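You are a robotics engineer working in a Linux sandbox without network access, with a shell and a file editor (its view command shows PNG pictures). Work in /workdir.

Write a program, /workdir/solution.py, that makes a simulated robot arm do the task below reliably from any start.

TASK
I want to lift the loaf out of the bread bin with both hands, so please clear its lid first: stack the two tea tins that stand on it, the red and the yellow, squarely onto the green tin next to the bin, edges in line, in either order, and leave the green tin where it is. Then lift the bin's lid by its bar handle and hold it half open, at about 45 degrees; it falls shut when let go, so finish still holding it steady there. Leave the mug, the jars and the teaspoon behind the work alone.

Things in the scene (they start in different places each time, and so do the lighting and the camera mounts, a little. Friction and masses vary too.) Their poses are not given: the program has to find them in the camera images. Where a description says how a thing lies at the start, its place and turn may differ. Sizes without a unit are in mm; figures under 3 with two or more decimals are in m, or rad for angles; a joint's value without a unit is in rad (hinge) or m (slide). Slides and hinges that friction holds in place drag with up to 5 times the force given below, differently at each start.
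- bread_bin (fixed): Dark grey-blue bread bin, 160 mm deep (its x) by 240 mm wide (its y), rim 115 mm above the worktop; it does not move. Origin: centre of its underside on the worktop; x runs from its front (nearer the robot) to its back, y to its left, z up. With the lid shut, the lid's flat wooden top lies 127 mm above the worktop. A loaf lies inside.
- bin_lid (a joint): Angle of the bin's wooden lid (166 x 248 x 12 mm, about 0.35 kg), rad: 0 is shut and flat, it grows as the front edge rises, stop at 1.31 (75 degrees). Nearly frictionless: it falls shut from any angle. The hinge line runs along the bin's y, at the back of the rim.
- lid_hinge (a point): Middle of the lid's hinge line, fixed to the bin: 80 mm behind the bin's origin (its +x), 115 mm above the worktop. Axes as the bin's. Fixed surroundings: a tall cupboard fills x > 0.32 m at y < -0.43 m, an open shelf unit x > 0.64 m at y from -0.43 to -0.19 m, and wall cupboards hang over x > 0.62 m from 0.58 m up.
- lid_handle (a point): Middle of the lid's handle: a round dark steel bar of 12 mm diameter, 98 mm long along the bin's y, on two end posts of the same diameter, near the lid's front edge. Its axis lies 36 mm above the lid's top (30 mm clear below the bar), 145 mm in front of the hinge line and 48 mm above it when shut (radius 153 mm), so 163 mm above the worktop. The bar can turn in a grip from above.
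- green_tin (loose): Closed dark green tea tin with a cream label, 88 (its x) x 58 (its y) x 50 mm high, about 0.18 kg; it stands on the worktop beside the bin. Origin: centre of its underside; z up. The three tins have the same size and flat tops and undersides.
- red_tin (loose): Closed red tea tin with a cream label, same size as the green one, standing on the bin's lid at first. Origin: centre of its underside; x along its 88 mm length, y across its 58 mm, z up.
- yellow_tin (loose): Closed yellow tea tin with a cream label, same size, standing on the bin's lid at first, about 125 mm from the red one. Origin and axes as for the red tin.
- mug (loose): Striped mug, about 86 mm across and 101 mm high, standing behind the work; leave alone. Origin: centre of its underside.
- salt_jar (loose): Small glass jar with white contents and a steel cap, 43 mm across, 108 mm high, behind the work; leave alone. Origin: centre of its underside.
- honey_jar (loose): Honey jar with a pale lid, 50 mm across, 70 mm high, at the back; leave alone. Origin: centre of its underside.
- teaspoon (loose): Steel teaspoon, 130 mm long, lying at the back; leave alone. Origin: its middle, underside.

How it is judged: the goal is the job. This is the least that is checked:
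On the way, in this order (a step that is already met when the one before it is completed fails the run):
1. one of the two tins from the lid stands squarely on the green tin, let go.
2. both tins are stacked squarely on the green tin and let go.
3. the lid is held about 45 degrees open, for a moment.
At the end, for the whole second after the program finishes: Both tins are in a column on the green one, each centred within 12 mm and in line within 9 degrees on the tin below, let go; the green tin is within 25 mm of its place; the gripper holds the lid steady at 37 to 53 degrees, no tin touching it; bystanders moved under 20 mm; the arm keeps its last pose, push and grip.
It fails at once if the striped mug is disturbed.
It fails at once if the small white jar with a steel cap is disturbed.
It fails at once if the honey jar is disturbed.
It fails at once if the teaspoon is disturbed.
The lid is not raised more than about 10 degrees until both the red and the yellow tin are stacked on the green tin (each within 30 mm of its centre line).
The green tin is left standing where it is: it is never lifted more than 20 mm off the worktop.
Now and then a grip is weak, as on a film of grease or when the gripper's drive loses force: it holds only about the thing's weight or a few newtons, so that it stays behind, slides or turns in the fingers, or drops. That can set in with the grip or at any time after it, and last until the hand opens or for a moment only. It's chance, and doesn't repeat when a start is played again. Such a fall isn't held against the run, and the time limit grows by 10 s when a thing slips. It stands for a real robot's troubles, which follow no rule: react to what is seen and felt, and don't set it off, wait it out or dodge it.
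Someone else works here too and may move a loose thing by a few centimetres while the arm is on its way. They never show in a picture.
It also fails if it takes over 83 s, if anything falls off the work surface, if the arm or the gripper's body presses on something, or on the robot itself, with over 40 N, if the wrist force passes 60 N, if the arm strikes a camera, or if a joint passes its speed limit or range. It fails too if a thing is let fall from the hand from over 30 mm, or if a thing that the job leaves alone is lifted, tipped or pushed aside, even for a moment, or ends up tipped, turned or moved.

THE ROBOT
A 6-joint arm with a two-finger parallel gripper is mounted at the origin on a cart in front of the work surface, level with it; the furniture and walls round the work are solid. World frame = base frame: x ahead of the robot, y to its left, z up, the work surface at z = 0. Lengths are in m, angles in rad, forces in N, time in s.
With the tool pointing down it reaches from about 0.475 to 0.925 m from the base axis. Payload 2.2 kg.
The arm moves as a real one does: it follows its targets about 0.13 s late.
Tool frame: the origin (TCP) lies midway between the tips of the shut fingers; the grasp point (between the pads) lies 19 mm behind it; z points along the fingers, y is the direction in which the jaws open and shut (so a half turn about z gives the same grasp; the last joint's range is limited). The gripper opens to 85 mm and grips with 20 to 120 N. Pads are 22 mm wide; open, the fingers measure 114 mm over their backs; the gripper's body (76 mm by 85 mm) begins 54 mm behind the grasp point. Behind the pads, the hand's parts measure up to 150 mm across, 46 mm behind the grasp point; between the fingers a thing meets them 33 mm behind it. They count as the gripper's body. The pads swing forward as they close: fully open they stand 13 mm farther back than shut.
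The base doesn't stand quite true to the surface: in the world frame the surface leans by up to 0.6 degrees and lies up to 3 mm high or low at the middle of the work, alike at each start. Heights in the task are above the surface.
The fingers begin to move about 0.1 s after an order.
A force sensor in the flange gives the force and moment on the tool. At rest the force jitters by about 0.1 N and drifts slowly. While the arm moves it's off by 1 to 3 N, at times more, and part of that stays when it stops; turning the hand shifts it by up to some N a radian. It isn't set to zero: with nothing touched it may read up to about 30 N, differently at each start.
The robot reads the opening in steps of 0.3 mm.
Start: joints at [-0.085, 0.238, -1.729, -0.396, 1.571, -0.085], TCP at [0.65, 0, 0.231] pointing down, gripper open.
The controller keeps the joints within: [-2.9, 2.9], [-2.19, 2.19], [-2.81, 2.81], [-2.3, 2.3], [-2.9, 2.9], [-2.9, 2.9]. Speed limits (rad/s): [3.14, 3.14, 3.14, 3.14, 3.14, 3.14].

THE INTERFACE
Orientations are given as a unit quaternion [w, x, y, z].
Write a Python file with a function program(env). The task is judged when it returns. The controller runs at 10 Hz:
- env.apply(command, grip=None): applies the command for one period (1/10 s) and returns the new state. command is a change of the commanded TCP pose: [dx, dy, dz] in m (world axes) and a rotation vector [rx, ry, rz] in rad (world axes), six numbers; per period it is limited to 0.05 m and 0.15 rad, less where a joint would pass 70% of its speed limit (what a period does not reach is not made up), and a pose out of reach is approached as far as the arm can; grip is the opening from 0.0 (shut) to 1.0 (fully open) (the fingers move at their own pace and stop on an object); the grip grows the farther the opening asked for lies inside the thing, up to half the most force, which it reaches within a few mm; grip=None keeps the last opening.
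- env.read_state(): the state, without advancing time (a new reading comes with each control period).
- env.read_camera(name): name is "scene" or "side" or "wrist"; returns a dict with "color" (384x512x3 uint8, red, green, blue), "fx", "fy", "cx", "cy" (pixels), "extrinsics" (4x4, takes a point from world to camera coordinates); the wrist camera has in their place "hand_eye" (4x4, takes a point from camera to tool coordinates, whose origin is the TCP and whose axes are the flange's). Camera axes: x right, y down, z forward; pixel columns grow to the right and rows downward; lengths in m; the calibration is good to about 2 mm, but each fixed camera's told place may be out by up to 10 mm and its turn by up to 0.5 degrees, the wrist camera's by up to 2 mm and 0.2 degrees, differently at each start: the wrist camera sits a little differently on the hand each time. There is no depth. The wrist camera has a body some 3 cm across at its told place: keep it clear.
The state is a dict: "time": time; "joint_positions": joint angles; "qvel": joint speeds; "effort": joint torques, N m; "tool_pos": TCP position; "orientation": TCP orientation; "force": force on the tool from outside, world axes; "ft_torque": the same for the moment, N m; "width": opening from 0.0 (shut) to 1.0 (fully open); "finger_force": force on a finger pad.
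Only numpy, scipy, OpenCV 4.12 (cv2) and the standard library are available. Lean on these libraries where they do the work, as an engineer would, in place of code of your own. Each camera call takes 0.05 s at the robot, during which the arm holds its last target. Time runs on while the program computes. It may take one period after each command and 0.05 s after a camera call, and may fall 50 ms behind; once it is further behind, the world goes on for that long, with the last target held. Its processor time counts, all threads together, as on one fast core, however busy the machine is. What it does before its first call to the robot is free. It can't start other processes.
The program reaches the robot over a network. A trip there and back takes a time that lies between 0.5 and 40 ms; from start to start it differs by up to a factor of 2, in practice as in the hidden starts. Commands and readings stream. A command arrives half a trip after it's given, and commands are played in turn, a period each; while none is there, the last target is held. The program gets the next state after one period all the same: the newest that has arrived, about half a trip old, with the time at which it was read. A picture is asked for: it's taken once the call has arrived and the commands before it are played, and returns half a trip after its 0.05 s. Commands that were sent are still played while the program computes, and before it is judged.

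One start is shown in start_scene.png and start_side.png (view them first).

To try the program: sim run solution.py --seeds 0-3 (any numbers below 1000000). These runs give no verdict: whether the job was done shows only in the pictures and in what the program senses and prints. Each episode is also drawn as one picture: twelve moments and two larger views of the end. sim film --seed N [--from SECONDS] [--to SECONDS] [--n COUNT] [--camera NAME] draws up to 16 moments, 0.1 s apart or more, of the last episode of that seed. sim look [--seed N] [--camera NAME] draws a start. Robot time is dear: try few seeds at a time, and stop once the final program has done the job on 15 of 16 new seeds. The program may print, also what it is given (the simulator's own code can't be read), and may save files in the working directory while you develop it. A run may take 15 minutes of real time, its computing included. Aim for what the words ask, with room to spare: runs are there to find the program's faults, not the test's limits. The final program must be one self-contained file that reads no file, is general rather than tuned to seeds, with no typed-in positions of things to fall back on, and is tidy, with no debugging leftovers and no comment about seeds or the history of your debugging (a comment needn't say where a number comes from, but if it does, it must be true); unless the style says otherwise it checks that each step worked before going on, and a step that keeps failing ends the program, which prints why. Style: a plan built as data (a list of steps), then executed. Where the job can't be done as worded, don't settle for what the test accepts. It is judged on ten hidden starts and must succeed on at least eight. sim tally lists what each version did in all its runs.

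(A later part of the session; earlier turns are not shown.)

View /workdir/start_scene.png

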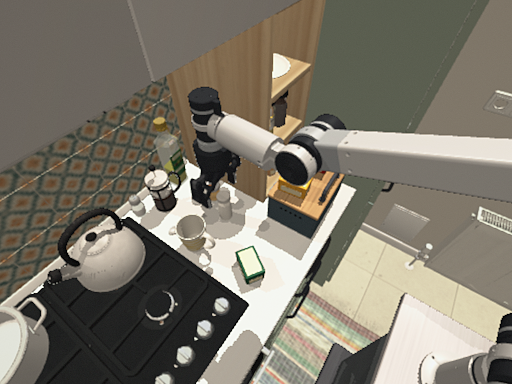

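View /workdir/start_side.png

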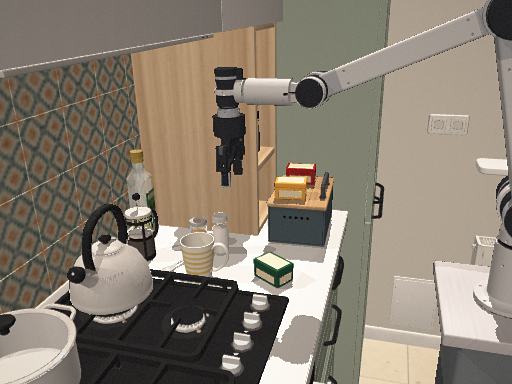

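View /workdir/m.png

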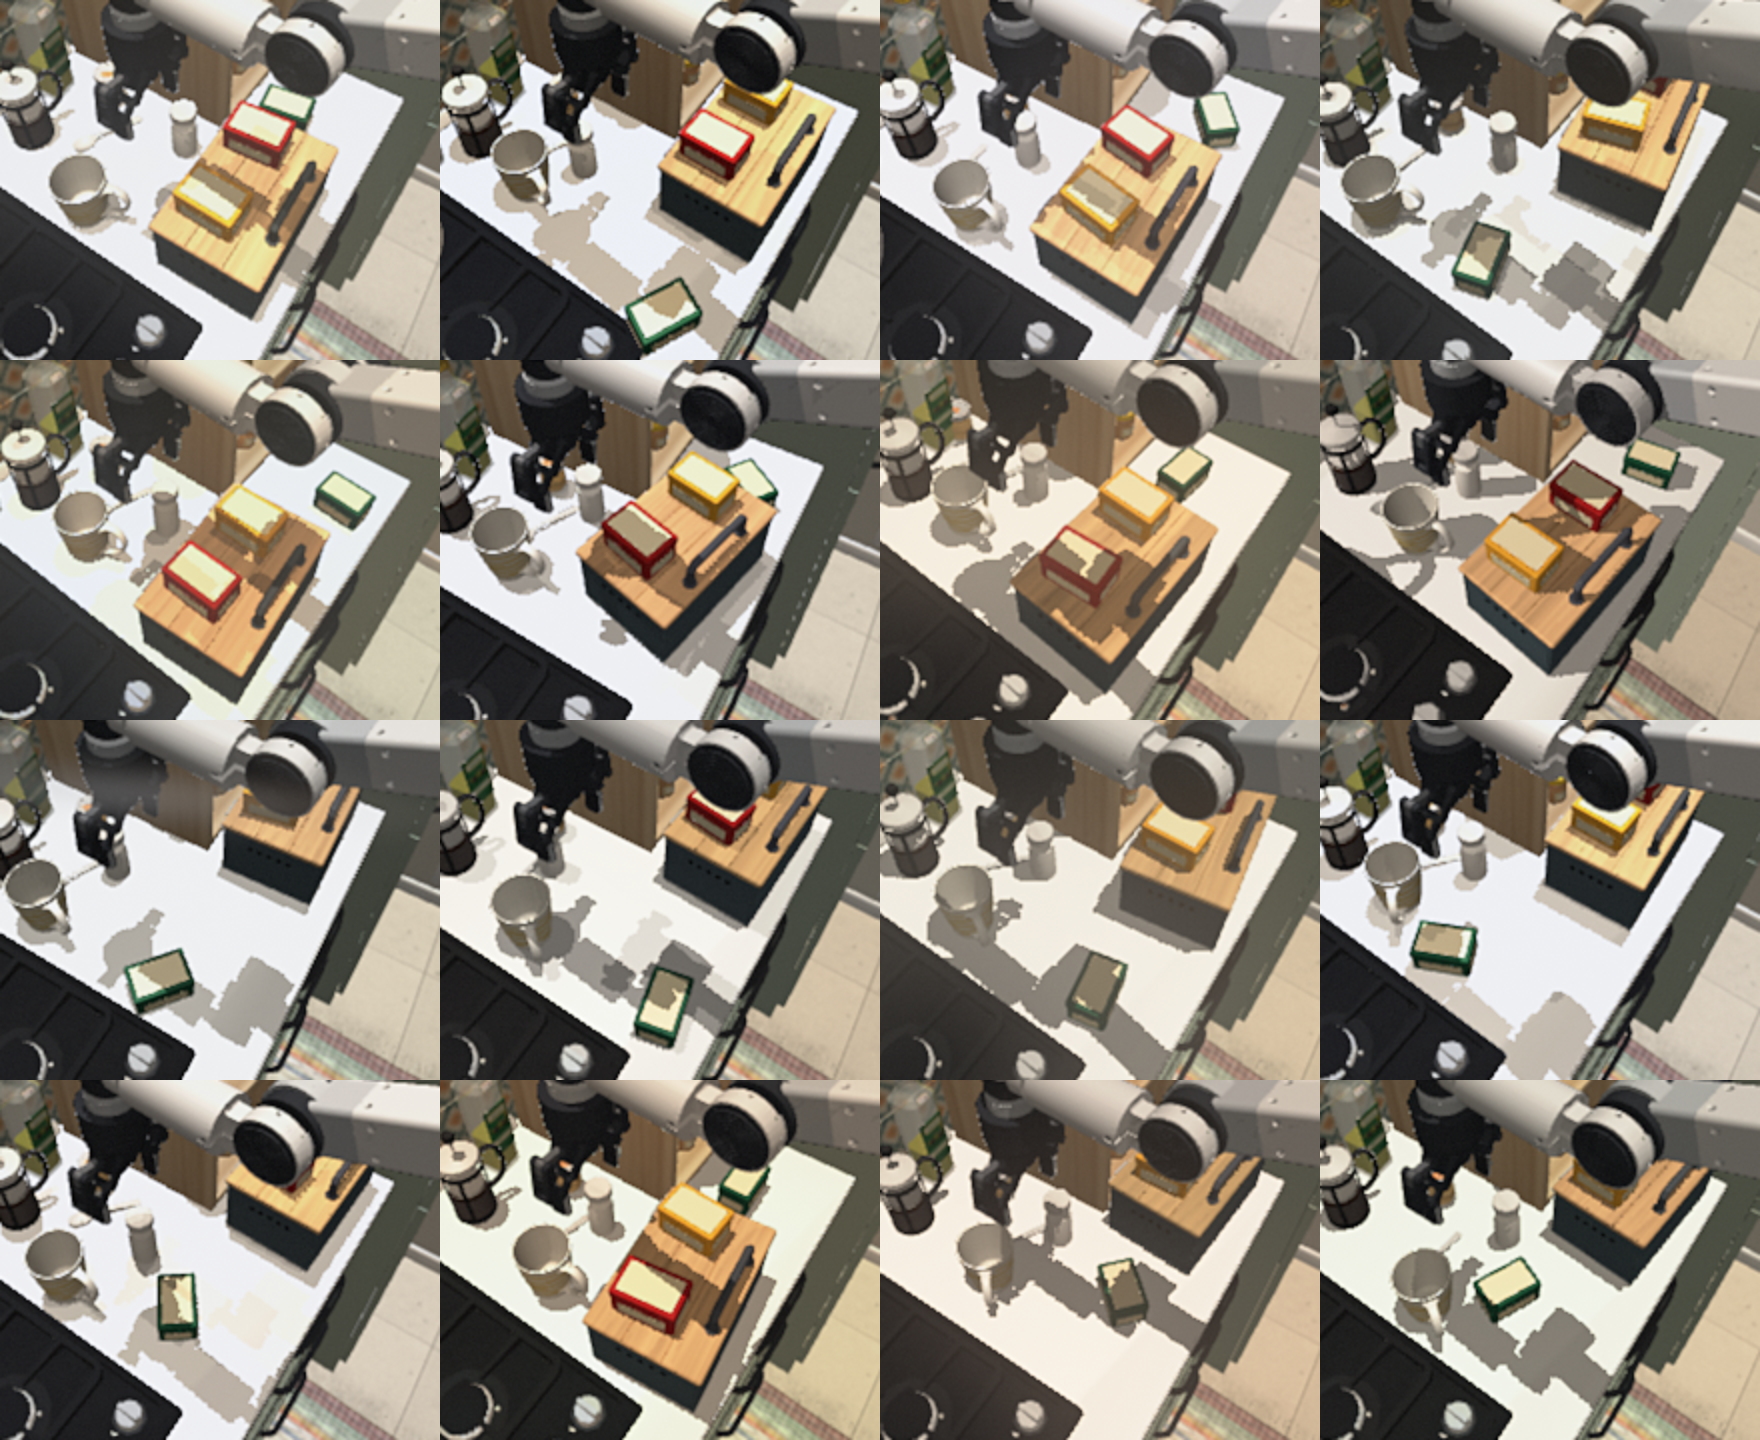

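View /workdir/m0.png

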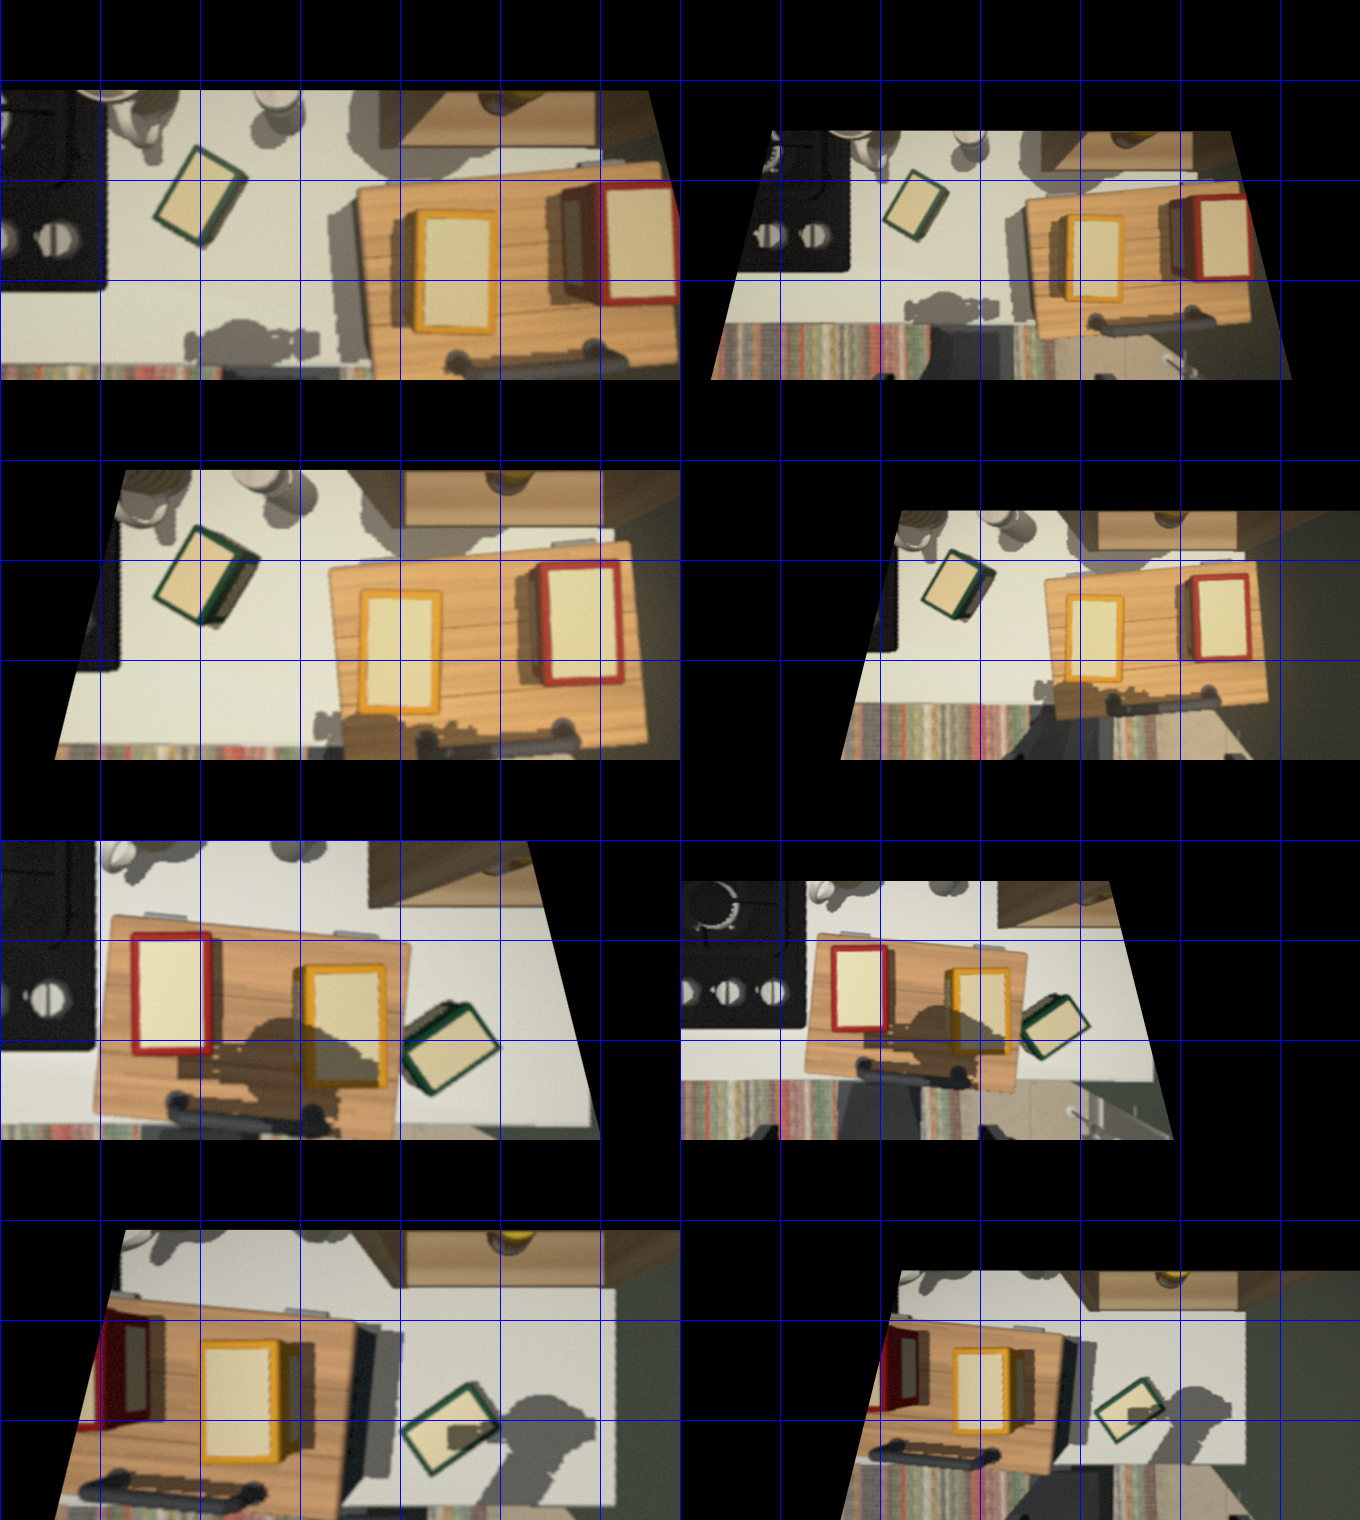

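```bash
cd /workdir; cat > dev/t1.py <<'E'
import cv2,numpy as np,pickle
from scipy.spatial.transform import Rotation as R
rows=[]
for i,k in ((0,4),(1,1),(1,3),(1,7)):
    sh,log=pickle.load(open(f'dev/probe{i}.pkl','rb'))
    n,c,s=[x for x in sh if x[0]=='wrist'][k]
    im=cv2.GaussianBlur(c['color'].astype(np.float32),(0,0),0.8); r,g,b=cv2.split(im); S=r+g+b+30
    F=[(r-np.maximum(g,b))/S/.5,(g-np.maximum(r,b))/S/.2,(g-b)/S/.35]
    rows.append(np.hstack([c['color'][...,::-1]]+[cv2.applyColorMap(np.clip(f*255,0,255).astype(np.uint8),cv2.COLORMAP_TURBO) for f in F]))
cv2.imwrite('m.png',np.vstack(rows))
# wrist top
sh,log=pickle.load(open('dev/probe0.pkl','rb'))
n,c,s=[x for x in sh if x[0]=='side'][0]
K=np.array([[c['fx'],0,c['cx']],[0,c['fy'],c['cy']],[0,0,1]]);im=cv2.resize(c['color'][...,::-1],None,fx=3,fy=3,interpolation=2)
for dz in np.arange(0,.41,.05):
  for dx in (-.04,0,.04):
    p=K@(c['extrinsics']@np.r_[s['tool_pos']+[dx,0,dz],1])[:3];cv2.circle(im,tuple((p[:2]/p[2]*3+1).astype(int)),2,(0,0,255),-1)
cv2.imwrite('m0.png',im[0:800,400:1200])
E
python3 dev/t1.py
```

View /workdir/m.png

View /workdir/m0.png

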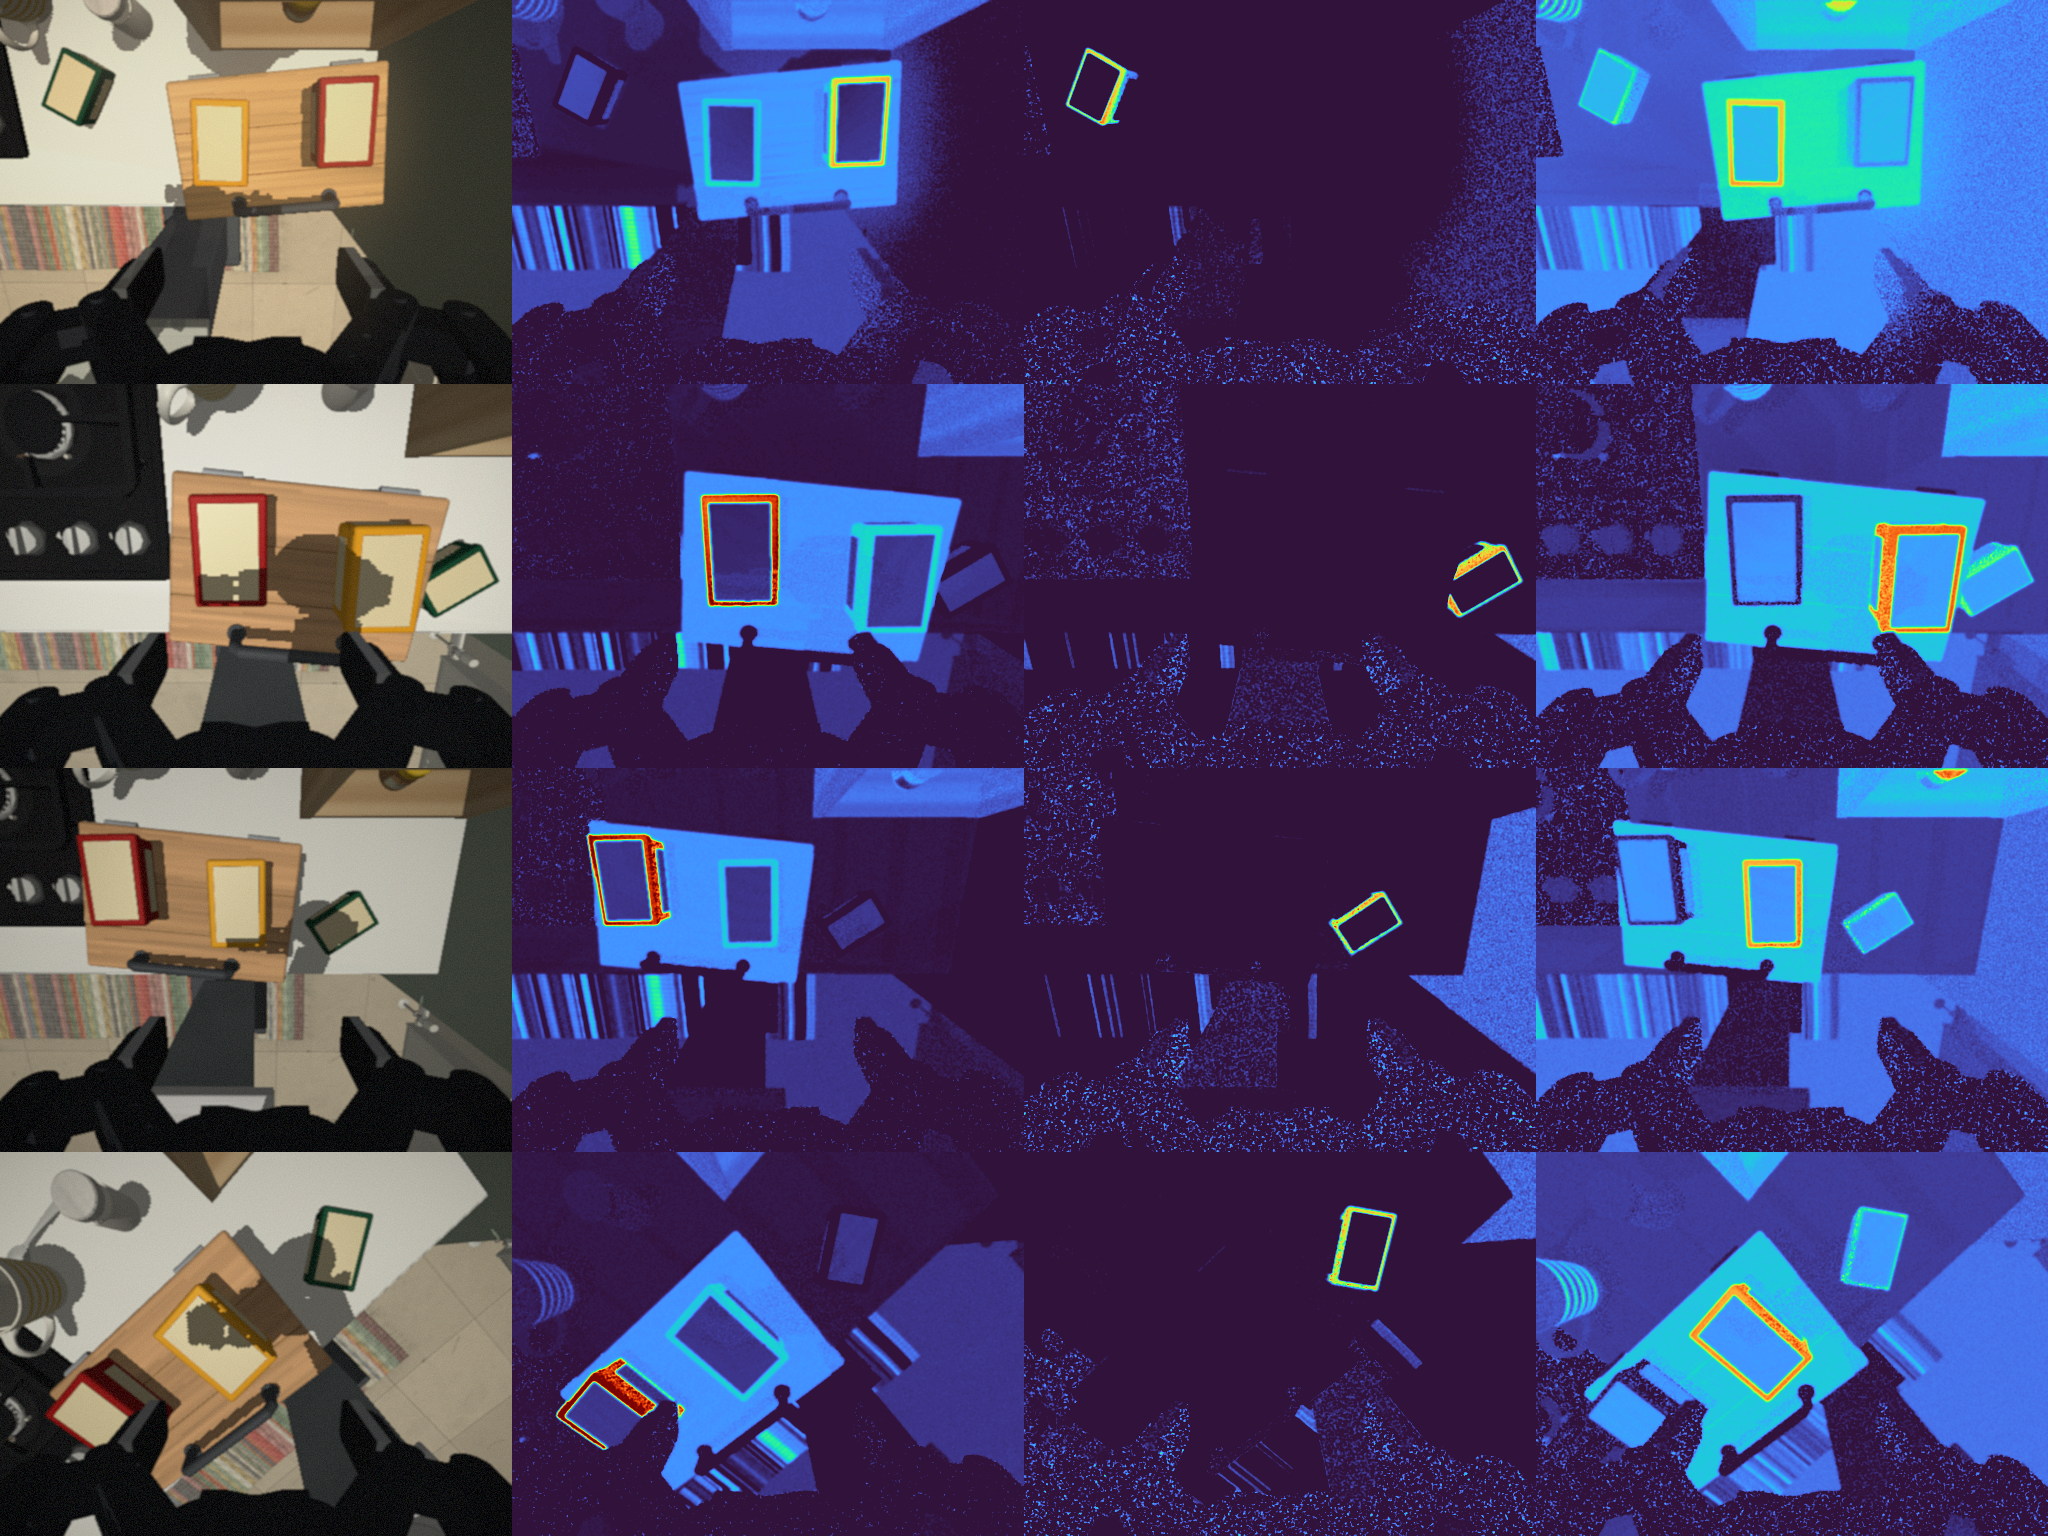

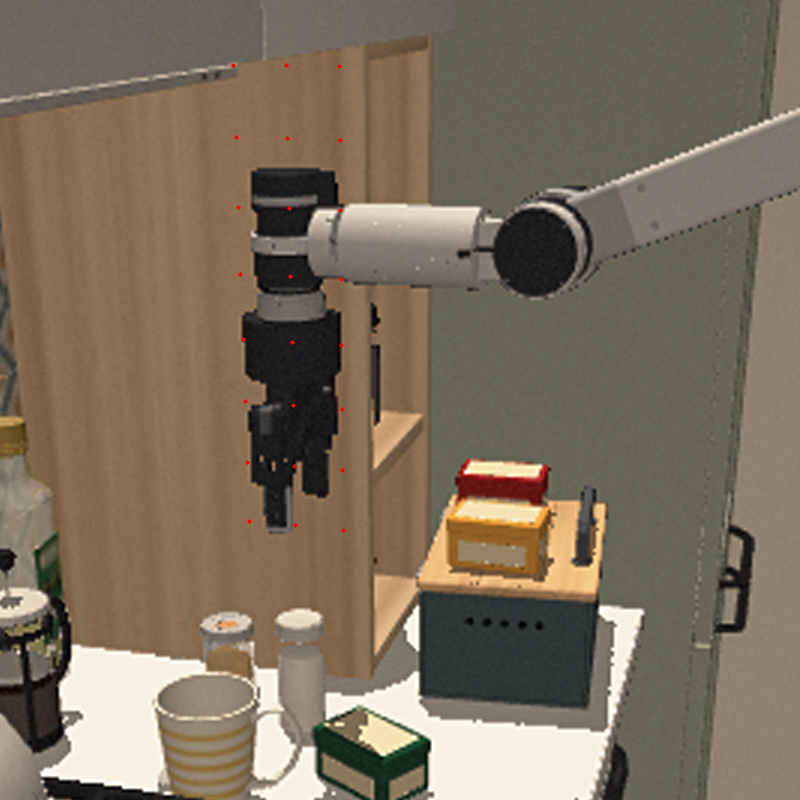

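```bash
cd /workdir; cat > dev/vis.py <<'E'
"""Stack the two tea tins from the bread bin's lid on the green tin, then hold the lid half open.

Everything is found with the wrist camera.  The plan is a list of steps made from what was
seen; every step checks its own result, and after a failed step the scene is surveyed again
and a new plan is made.  Units: m, rad, N, s.
"""
from collections import Counter, namedtuple

import cv2
import numpy as np
from scipy.optimize import least_squares
from scipy.spatial.transform import Rotation

cv2.setNumThreads(1)

# Sizes of the things.
TIN_HALF = np.array([0.044, 0.029])
TIN_HEIGHT = 0.050
LABEL_HALF = np.array([0.039, 0.024])       # the cream label on a tin's top
LID_HALF = np.array([0.083, 0.124])
LID_TOP = 0.127


# ---------------------------------------------------------------- geometry

def wrap(angle, period=np.pi):
    """The equivalent angle nearest to zero; tins and grasps repeat every half turn."""
    return (angle + period / 2) % period - period / 2


def turn(yaw, pitch=0.0):
    """Rotation matrix: yaw about the vertical, then pitch about the turned y axis."""
    c, s, cp, sp = np.cos(yaw), np.sin(yaw), np.cos(pitch), np.sin(pitch)
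    return np.array([[c * cp, -s, c * sp], [s * cp, c, s * sp], [-sp, 0.0, cp]])


def tool_rotation(state):
    return Rotation.from_quat(state["orientation"], scalar_first=True)


# ---------------------------------------------------------------- vision
# The pose of a flat rectangle (a tin's top, the lid's top) is [x, y, z, yaw, pitch].

# Per colour: the score that the painted rim exceeds, and the least step at an edge.
COLOURS = {"red": (0.24, 0.12), "yellow": (0.19, 0.06), "green": (0.03, 0.03), "wood": (0.13, 0.05)}

Fit = namedtuple("Fit", "pose support")     # support: share of the +x, -x, +y, -y edge seen


class View:
    """A wrist camera picture together with the place it was taken from."""

    def __init__(self, shot, state):
        tool = tool_rotation(state).as_matrix()
        hand_eye = np.asarray(shot["hand_eye"])
        self.origin = state["tool_pos"] + tool @ hand_eye[:3, 3]
        intrinsics = np.array([[shot["fx"], 0, shot["cx"]], [0, shot["fy"], shot["cy"]], [0, 0, 1]])
        self.projection = intrinsics @ (tool @ hand_eye[:3, :3]).T
        self.image = cv2.GaussianBlur(shot["color"].astype(np.float32), (0, 0), 0.8)
        self.scores = {}

    def score(self, colour):
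        """How much each pixel has the colour, as a ratio that shadows hardly change."""
        if colour not in self.scores:
            r, g, b = cv2.split(self.image)
            excess = {"red": lambda: r - np.maximum(g, b), "green": lambda: g - np.maximum(r, b),
                      "yellow": lambda: g - b, "wood": lambda: r - b}[colour]()
            total = r + g + b
            self.scores[colour] = np.where(total > 45, excess / (total + 30), np.float32(0))
        return self.scores[colour]

    def sample(self, colour, points):
        """The colour score at a 2-D array of world points; NaN outside the picture."""
        p = ((points - self.origin) @ self.projection.T).astype(np.float32)
        return cv2.remap(self.score(colour), p[..., 0] / p[..., 2], p[..., 1] / p[..., 2],
                         cv2.INTER_LINEAR, borderValue=np.nan)

    def on_plane(self, pixels, z):
        """The world points at height z that are seen at the pixels."""
        rays = np.c_[pixels, np.ones(len(pixels))] @ np.linalg.inv(self.projection).T
        return self.origin + rays * ((z - self.origin[2]) / rays[:, 2:])


def fit_rectangle(view, colour, half, guess, spread, reaches, coloured_outside=True):
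    """Fit a rectangle's pose to the colour edges found within each of `reaches` in turn.

    `spread` says how far each number of the pose may be expected to differ from the guess.
    """
    count, pitch, band = 16, 0.0005, 4
    along = np.linspace(-0.88, 0.88, count)
    normals = np.repeat([[1.0, 0], [-1, 0], [0, 1], [0, -1]], count, axis=0)
    outline = (normals + np.abs(normals[:, ::-1]) * np.tile(along, 4)[:, None]) * half
    distance = np.abs(normals) @ half
    level, least_step = COLOURS[colour]
    guess = np.array(guess, float)
    pose, rows = guess, np.arange(4 * count)
    for reach in reaches:
        offsets = np.arange(-reach - band * pitch, reach + (band + 0.5) * pitch, pitch)
        if not coloured_outside:
            offsets = offsets[::-1]
        local = outline[:, None] + normals[:, None] * offsets[:, None]
        points = pose[:3] + local @ turn(*pose[3:])[:, :2].T
        profile = view.sample(colour, points)
        rise = profile[:, 2 * band:] - profile[:, :-2 * band]
        rise = np.where((profile[:, 2 * band:] > level) & (rise > least_step), rise, 0)
        peak = rise.argmax(axis=1)
        found = rise[rows, peak] > 0
        if found.sum() < 8:
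            return Fit(pose, np.zeros(4))
        slope = np.nan_to_num(profile[:, 2:] - profile[:, :-2]).clip(0)
        window = peak[:, None] + np.arange(2 * band - 1)
        weight = slope[rows[:, None], window] ** 2 + 1e-12
        edge = (points[rows[:, None], window + 1] * weight[..., None]).sum(1) / weight.sum(1)[:, None]
        rays = (edge - view.origin)[found]

        def misfit(p):
            axes = turn(*p[3:])
            eye, ray = (view.origin - p[:3]) @ axes, rays @ axes
            hit = eye[:2] - ray[:, :2] * (eye[2] / ray[:, 2:])
            return ((hit * normals[found]).sum(1) - distance[found]) / 0.0006

        def residuals(p):
            error = misfit(p)
            return np.r_[np.sign(error) * np.sqrt(2 * np.log1p(error ** 2 / 2)), (p - guess) / spread]

        pose = least_squares(residuals, pose, method="lm", x_scale=[1, 1, 1, 20, 20], ftol=1e-4).x
    good = np.zeros(4 * count)
    good[found] = np.abs(misfit(pose)) < 2.5
    return Fit(pose, good.reshape(4, count).mean(axis=1))


def find_tin(view, colour):
    """The pose of an upright tin's top anywhere in the picture, or None.

    The label is a hole in the tin's colour; its apparent size gives the height.
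    """
    level = COLOURS[colour][0]
    for threshold in (level, level * 1.25, level * 0.8):
        mask = (view.score(colour) > threshold).astype(np.uint8)
        contours, tree = cv2.findContours(mask, cv2.RETR_CCOMP, cv2.CHAIN_APPROX_SIMPLE)
        for index, contour in enumerate(contours):
            if tree[0, index, 3] < 0 or len(contour) < 4 or cv2.contourArea(contour) < 600:
                continue
            outline = view.on_plane(contour[:, 0], 0.0)[:, :2].astype(np.float32) * 1000
            centre, (length, width), degrees = cv2.minAreaRect(outline)
            if cv2.contourArea(outline) < 0.8 * length * width:
                continue
            if length < width:
                length, width, degrees = width, length, degrees + 90
            if not 1.35 < length / width < 1.9:
                continue
            scale = 2000 * LABEL_HALF.sum() / (length + width)
            top = view.origin + scale * (np.r_[centre, 0] / 1000 - view.origin)
            fit = fit_rectangle(view, colour, LABEL_HALF, [*top, wrap(np.radians(degrees)), 0],
                                [0.01, 0.01, 0.02, 0.1, 0.002], (0.004, 0.002))
            if fit.support.min() > 0.5 and 0.03 < fit.pose[2] < 0.25:
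                return fit.pose
    return None


def find_lid(view):
    """The best fit of the shut lid's top in the picture."""
    cell = 0.004
    grid = (np.indices((130, 170)).transpose(1, 2, 0) - [75, 85]) * cell + view.origin[:2]
    points = np.dstack([grid, np.full(grid.shape[:2], LID_TOP)])
    wood = np.nan_to_num(view.sample("wood", points).clip(0.06, 0.2) - 0.13)
    spots = (np.indices((85, 85)).transpose(1, 2, 0) - 42) * cell
    best = (-np.inf,)
    for yaw in np.radians(np.arange(-36, 37, 4)):
        outside = (np.abs(spots @ turn(yaw)[:2, :2]) - LID_HALF).max(axis=2)
        template = np.select([outside < -0.016, outside < 0, outside < 0.016], [0.2, 1.0, -1.0])
        _, value, _, (column, row) = cv2.minMaxLoc(
            cv2.filter2D(wood, -1, template.astype(np.float32), borderType=cv2.BORDER_CONSTANT))
        best = max(best, (value, *points[row, column], yaw, 0.0))
    return fit_rectangle(view, "wood", LID_HALF, best[1:], [0.01, 0.01, 0.002, 0.1, 0.001],
                         (0.008, 0.003), coloured_outside=False)
E
cat > dev/t2.py <<'E'
import sys,pickle,time;sys.path.insert(0,'dev')
from vis import *
np.set_printoptions(precision=4,suppress=True,linewidth=200)
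for i in (0,1):
    sh,log=pickle.load(open(f'dev/probe{i}.pkl','rb'))
    V=[View(c,s) for n,c,s in sh if n=='wrist']
    for col in ('green','red','yellow','lid'):
        for v in V:
            t=time.time();p=find_tin(v,col) if col!='lid' else find_lid(v);print(col,v.origin,p,round(time.time()-t,3))
E
python3 dev/t2.py
```

```text
green [ 0.7195 -0.0026  0.3694] [ 0.5816  0.0034  0.0438 -0.533   0.0003] 0.009
green [0.5944 0.0022 0.3965] [ 0.5847  0.0032  0.0425 -0.5308  0.0001] 0.005
green [0.5644 0.0023 0.4762] [ 0.5855  0.0035  0.0403 -0.5309 -0.    ] 0.005
green [ 0.5542 -0.1183  0.4766] [ 0.5858  0.0057  0.042  -0.5309  0.0002] 0.004
green [ 0.5542 -0.2478  0.4767] [ 0.586   0.0081  0.0428 -0.53    0.0004] 0.004
green [ 0.5544 -0.2478  0.4071] [ 0.5861  0.0092  0.0431 -0.5298  0.0005] 0.004
green [ 0.5524 -0.0694  0.4062] [ 0.5848  0.0017  0.0401 -0.5308  0.0001] 0.004
green [ 0.5527 -0.1687  0.4067] [ 0.5875  0.0075  0.0438 -0.5304  0.0002] 0.004
red [ 0.7195 -0.0026  0.3694] None 0.001
red [0.5944 0.0022 0.3965] None 0.001
red [0.5644 0.0023 0.4762] None 0.001
red [ 0.5542 -0.1183  0.4766] [ 0.542  -0.3476  0.1726  0.0394  0.0002] 0.004
red [ 0.5542 -0.2478  0.4767] [ 0.5421 -0.344   0.1716  0.0378  0.0001] 0.004
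red [ 0.5544 -0.2478  0.4071] [ 0.542  -0.3445  0.1732  0.0381  0.0001] 0.004
red [ 0.5524 -0.0694  0.4062] None 0.001
red [ 0.5527 -0.1687  0.4067] None 0.001
yellow [ 0.7195 -0.0026  0.3694] None 0.001
yellow [0.5944 0.0022 0.3965] None 0.001
yellow [0.5644 0.0023 0.4762] [ 0.5202 -0.2223  0.1684 -0.0202  0.0002] 0.004
yellow [ 0.5542 -0.1183  0.4766] [ 0.5206 -0.218   0.1684 -0.0231  0.0003] 0.004
yellow [ 0.5542 -0.2478  0.4767] [ 0.5206 -0.2127  0.1687 -0.0213  0.0003] 0.004
yellow [ 0.5544 -0.2478  0.4071] [ 0.5205 -0.2124  0.1708 -0.0226  0.0004] 0.004
yellow [ 0.5524 -0.0694  0.4062] None 0.001
yellow [ 0.5527 -0.1687  0.4067] [ 0.5221 -0.2155  0.17   -0.0206  0.0004] 0.004
lid [ 0.7195 -0.0026  0.3694] Fit(pose=array([0.8755, 0.0134, 0.127 , 0.    , 0.    ]), support=array([0., 0., 0., 0.])) 0.036
lid [0.5944 0.0022 0.3965] Fit(pose=array([ 0.5144, -0.2761,  0.1279,  0.0947,  0.    ]), support=array([0.3125, 0.375 , 0.9375, 0.    ])) 0.041
lid [0.5644 0.0023 0.4762] Fit(pose=array([ 0.5136, -0.278 ,  0.1256,  0.0897,  0.    ]), support=array([0.5625, 0.375 , 1.    , 0.    ])) 0.04
lid [ 0.5542 -0.1183  0.4766] Fit(pose=array([ 0.5136, -0.2788,  0.131 ,  0.0905, -0.    ]), support=array([1.    , 0.125 , 1.    , 0.3125])) 0.043
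lid [ 0.5542 -0.2478  0.4767] Fit(pose=array([ 0.5141, -0.2809,  0.1288,  0.0879,  0.0002]), support=array([1.    , 0.4375, 0.9375, 1.    ])) 0.04
lid [ 0.5544 -0.2478  0.4071] Fit(pose=array([ 0.5142, -0.281 ,  0.1292,  0.0881,  0.0002]), support=array([1.   , 0.375, 1.   , 0.875])) 0.04
lid [ 0.5524 -0.0694  0.4062] Fit(pose=array([ 0.5127, -0.2815,  0.1266,  0.0912, -0.0001]), support=array([1.    , 0.3125, 1.    , 0.    ])) 0.04
lid [ 0.5527 -0.1687  0.4067] Fit(pose=array([ 0.5173, -0.2786,  0.1174,  0.0916, -0.0001]), support=array([0.4375, 0.4375, 1.    , 0.    ])) 0.041
green [ 0.7195 -0.0026  0.3694] None 0.002
green [0.5944 0.0022 0.3965] None 0.002
green [0.5643 0.0023 0.4762] [ 0.4892 -0.2546  0.0437 -0.9596 -0.0007] 0.005
green [ 0.5542 -0.1183  0.4766] [ 0.4894 -0.2531  0.0427 -0.967  -0.0005] 0.006
green [ 0.5542 -0.2478  0.4767] [ 0.4891 -0.2499  0.0414 -0.9586  0.0002] 0.006
green [ 0.5544 -0.2478  0.4071] [ 0.489  -0.2502  0.0434 -0.9583  0.0003] 0.006
green [ 0.5525 -0.0692  0.4063] None 0.002
green [ 0.5527 -0.1687  0.4067] [ 0.4896 -0.2512  0.0426 -0.9603 -0.0001] 0.005
red [ 0.7195 -0.0026  0.3694] None 0.001
red [0.5944 0.0022 0.3965] [0.5501 0.0211 0.1716 0.0084 0.0005] 0.004
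red [0.5643 0.0023 0.4762] [0.5513 0.0214 0.1698 0.0122 0.0001] 0.004
red [ 0.5542 -0.1183  0.4766] [0.5518 0.0243 0.1715 0.0128 0.0001] 0.004
red [ 0.5542 -0.2478  0.4767] None 0.001
red [ 0.5544 -0.2478  0.4071] None 0.001
red [ 0.5525 -0.0692  0.4063] None 0.001
red [ 0.5527 -0.1687  0.4067] None 0.001
yellow [ 0.7195 -0.0026  0.3694] None 0.001
yellow [0.5944 0.0022 0.3965] [ 0.5262 -0.1061  0.1709  0.0131  0.0006] 0.004
yellow [0.5643 0.0023 0.4762] [ 0.5276 -0.1055  0.1679  0.0105  0.0002] 0.004
yellow [ 0.5542 -0.1183  0.4766] [ 0.5279 -0.1012  0.1683  0.0131  0.0002] 0.005
yellow [ 0.5542 -0.2478  0.4767] [ 0.528  -0.096   0.1689  0.0109  0.0002] 0.004
yellow [ 0.5544 -0.2478  0.4071] [ 0.528  -0.0954  0.1708  0.0093  0.0002] 0.004
yellow [ 0.5525 -0.0692  0.4063] [ 0.5283 -0.1057  0.1705  0.0109  0.0003] 0.004
yellow [ 0.5527 -0.1687  0.4067] [ 0.5284 -0.0977  0.1703  0.0134  0.0003] 0.004
lid [ 0.7195 -0.0026  0.3694] Fit(pose=array([ 0.5243, -0.0435,  0.1275, -0.1007, -0.    ]), support=array([0.625 , 0.    , 0.625 , 0.3125])) 0.041
lid [0.5944 0.0022 0.3965] Fit(pose=array([ 0.5208, -0.0427,  0.1254, -0.097 , -0.0002]), support=array([1.    , 0.4375, 0.6875, 0.75  ])) 0.04
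lid [0.5643 0.0023 0.4762] Fit(pose=array([ 0.5208, -0.0423,  0.1238, -0.0974, -0.    ]), support=array([1.    , 0.4375, 1.    , 0.8125])) 0.041
lid [ 0.5542 -0.1183  0.4766] Fit(pose=array([ 0.5209, -0.042 ,  0.1259, -0.1008, -0.0003]), support=array([1.    , 0.4375, 0.375 , 1.    ])) 0.044
lid [ 0.5542 -0.2478  0.4767] Fit(pose=array([ 0.5208, -0.0437,  0.1258, -0.0986, -0.    ]), support=array([0.875, 0.375, 0.   , 1.   ])) 0.042
lid [ 0.5544 -0.2478  0.4071] Fit(pose=array([ 0.5208, -0.0439,  0.1269, -0.0967,  0.    ]), support=array([0.625, 0.25 , 0.   , 1.   ])) 0.041
lid [ 0.5525 -0.0692  0.4063] Fit(pose=array([ 0.5212, -0.0447,  0.1251, -0.098 , -0.0001]), support=array([0.75  , 0.375 , 0.375 , 0.9375])) 0.04
lid [ 0.5527 -0.1687  0.4067] Fit(pose=array([ 0.5213, -0.0405,  0.127 , -0.0995, -0.0001]), support=array([0.9375, 0.3125, 0.    , 1.    ])) 0.041
```

```bash
cd /workdir; sed -i 's/\[0.039, 0.024\]/[0.038, 0.023]/' dev/vis.py; python3 dev/t2.py | grep -v -e None -e lid
```

```text
green [ 0.7195 -0.0026  0.3694] [ 0.5857  0.0032  0.0536 -0.5322 -0.0004] 0.007
green [0.5944 0.0022 0.3965] [ 0.585   0.0032  0.0531 -0.5309 -0.    ] 0.004
green [0.5644 0.0023 0.4762] [ 0.5849  0.0035  0.0536 -0.531   0.    ] 0.005
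green [ 0.5542 -0.1183  0.4766] [ 0.5849  0.0021  0.0547 -0.531  -0.    ] 0.004
green [ 0.5542 -0.2478  0.4767] [ 0.585   0.0004  0.0558 -0.5303 -0.0002] 0.004
green [ 0.5544 -0.2478  0.4071] [ 0.5852  0.0015  0.054  -0.5298 -0.0001] 0.004
green [ 0.5524 -0.0694  0.4062] [ 0.5839 -0.0004  0.0509 -0.5306  0.    ] 0.004
green [ 0.5527 -0.1687  0.4067] [ 0.5865  0.0022  0.0547 -0.53   -0.0002] 0.004
red [ 0.5542 -0.1183  0.4766] [ 0.5424 -0.3407  0.1817  0.0391  0.    ] 0.004
red [ 0.5542 -0.2478  0.4767] [ 0.5424 -0.3411  0.1807  0.0383 -0.    ] 0.004
red [ 0.5544 -0.2478  0.4071] [ 0.5424 -0.3416  0.1802  0.0379 -0.    ] 0.004
yellow [0.5644 0.0023 0.4762] [ 0.5215 -0.2154  0.1778 -0.0201 -0.0001] 0.004
yellow [ 0.5542 -0.1183  0.4766] [ 0.5216 -0.215   0.1776 -0.0226  0.0001] 0.004
yellow [ 0.5542 -0.2478  0.4767] [ 0.5216 -0.2137  0.1778 -0.0209  0.0001] 0.004
yellow [ 0.5544 -0.2478  0.4071] [ 0.5215 -0.2134  0.1777 -0.0229  0.0002] 0.004
yellow [ 0.5527 -0.1687  0.4067] [ 0.523  -0.2141  0.1769 -0.0213  0.0001] 0.004
green [0.5643 0.0023 0.4762] [ 0.4915 -0.2468  0.0569 -0.9599  0.0002] 0.004
green [ 0.5542 -0.1183  0.4766] [ 0.4913 -0.2492  0.0552 -0.9687 -0.0002] 0.005
green [ 0.5542 -0.2478  0.4767] [ 0.4911 -0.2499  0.0542 -0.9592  0.    ] 0.005
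green [ 0.5544 -0.2478  0.4071] [ 0.491  -0.2501  0.0541 -0.9582  0.0001] 0.004
green [ 0.5527 -0.1687  0.4067] [ 0.4914 -0.2488  0.0533 -0.9602  0.    ] 0.004
red [0.5944 0.0022 0.3965] [0.5514 0.0205 0.1783 0.0088 0.0001] 0.003
red [0.5643 0.0023 0.4762] [0.5517 0.0209 0.179  0.0113 0.    ] 0.004
red [ 0.5542 -0.1183  0.4766] [0.5519 0.02   0.1805 0.013  0.0001] 0.003
yellow [0.5944 0.0022 0.3965] [ 0.5282 -0.1029  0.1777  0.0129  0.    ] 0.004
yellow [0.5643 0.0023 0.4762] [ 0.5286 -0.1022  0.1771  0.01   -0.0001] 0.004
yellow [ 0.5542 -0.1183  0.4766] [ 0.5287 -0.1017  0.1775  0.0122  0.    ] 0.003
yellow [ 0.5542 -0.2478  0.4767] [ 0.5288 -0.1005  0.178   0.0105  0.    ] 0.003
yellow [ 0.5544 -0.2478  0.4071] [ 0.5288 -0.0999  0.1777  0.0095  0.    ] 0.003
yellow [ 0.5525 -0.0692  0.4063] [ 0.529  -0.1046  0.1775  0.0111  0.0001] 0.003
yellow [ 0.5527 -0.1687  0.4067] [ 0.5291 -0.0998  0.1773  0.0127  0.0001] 0.003
```

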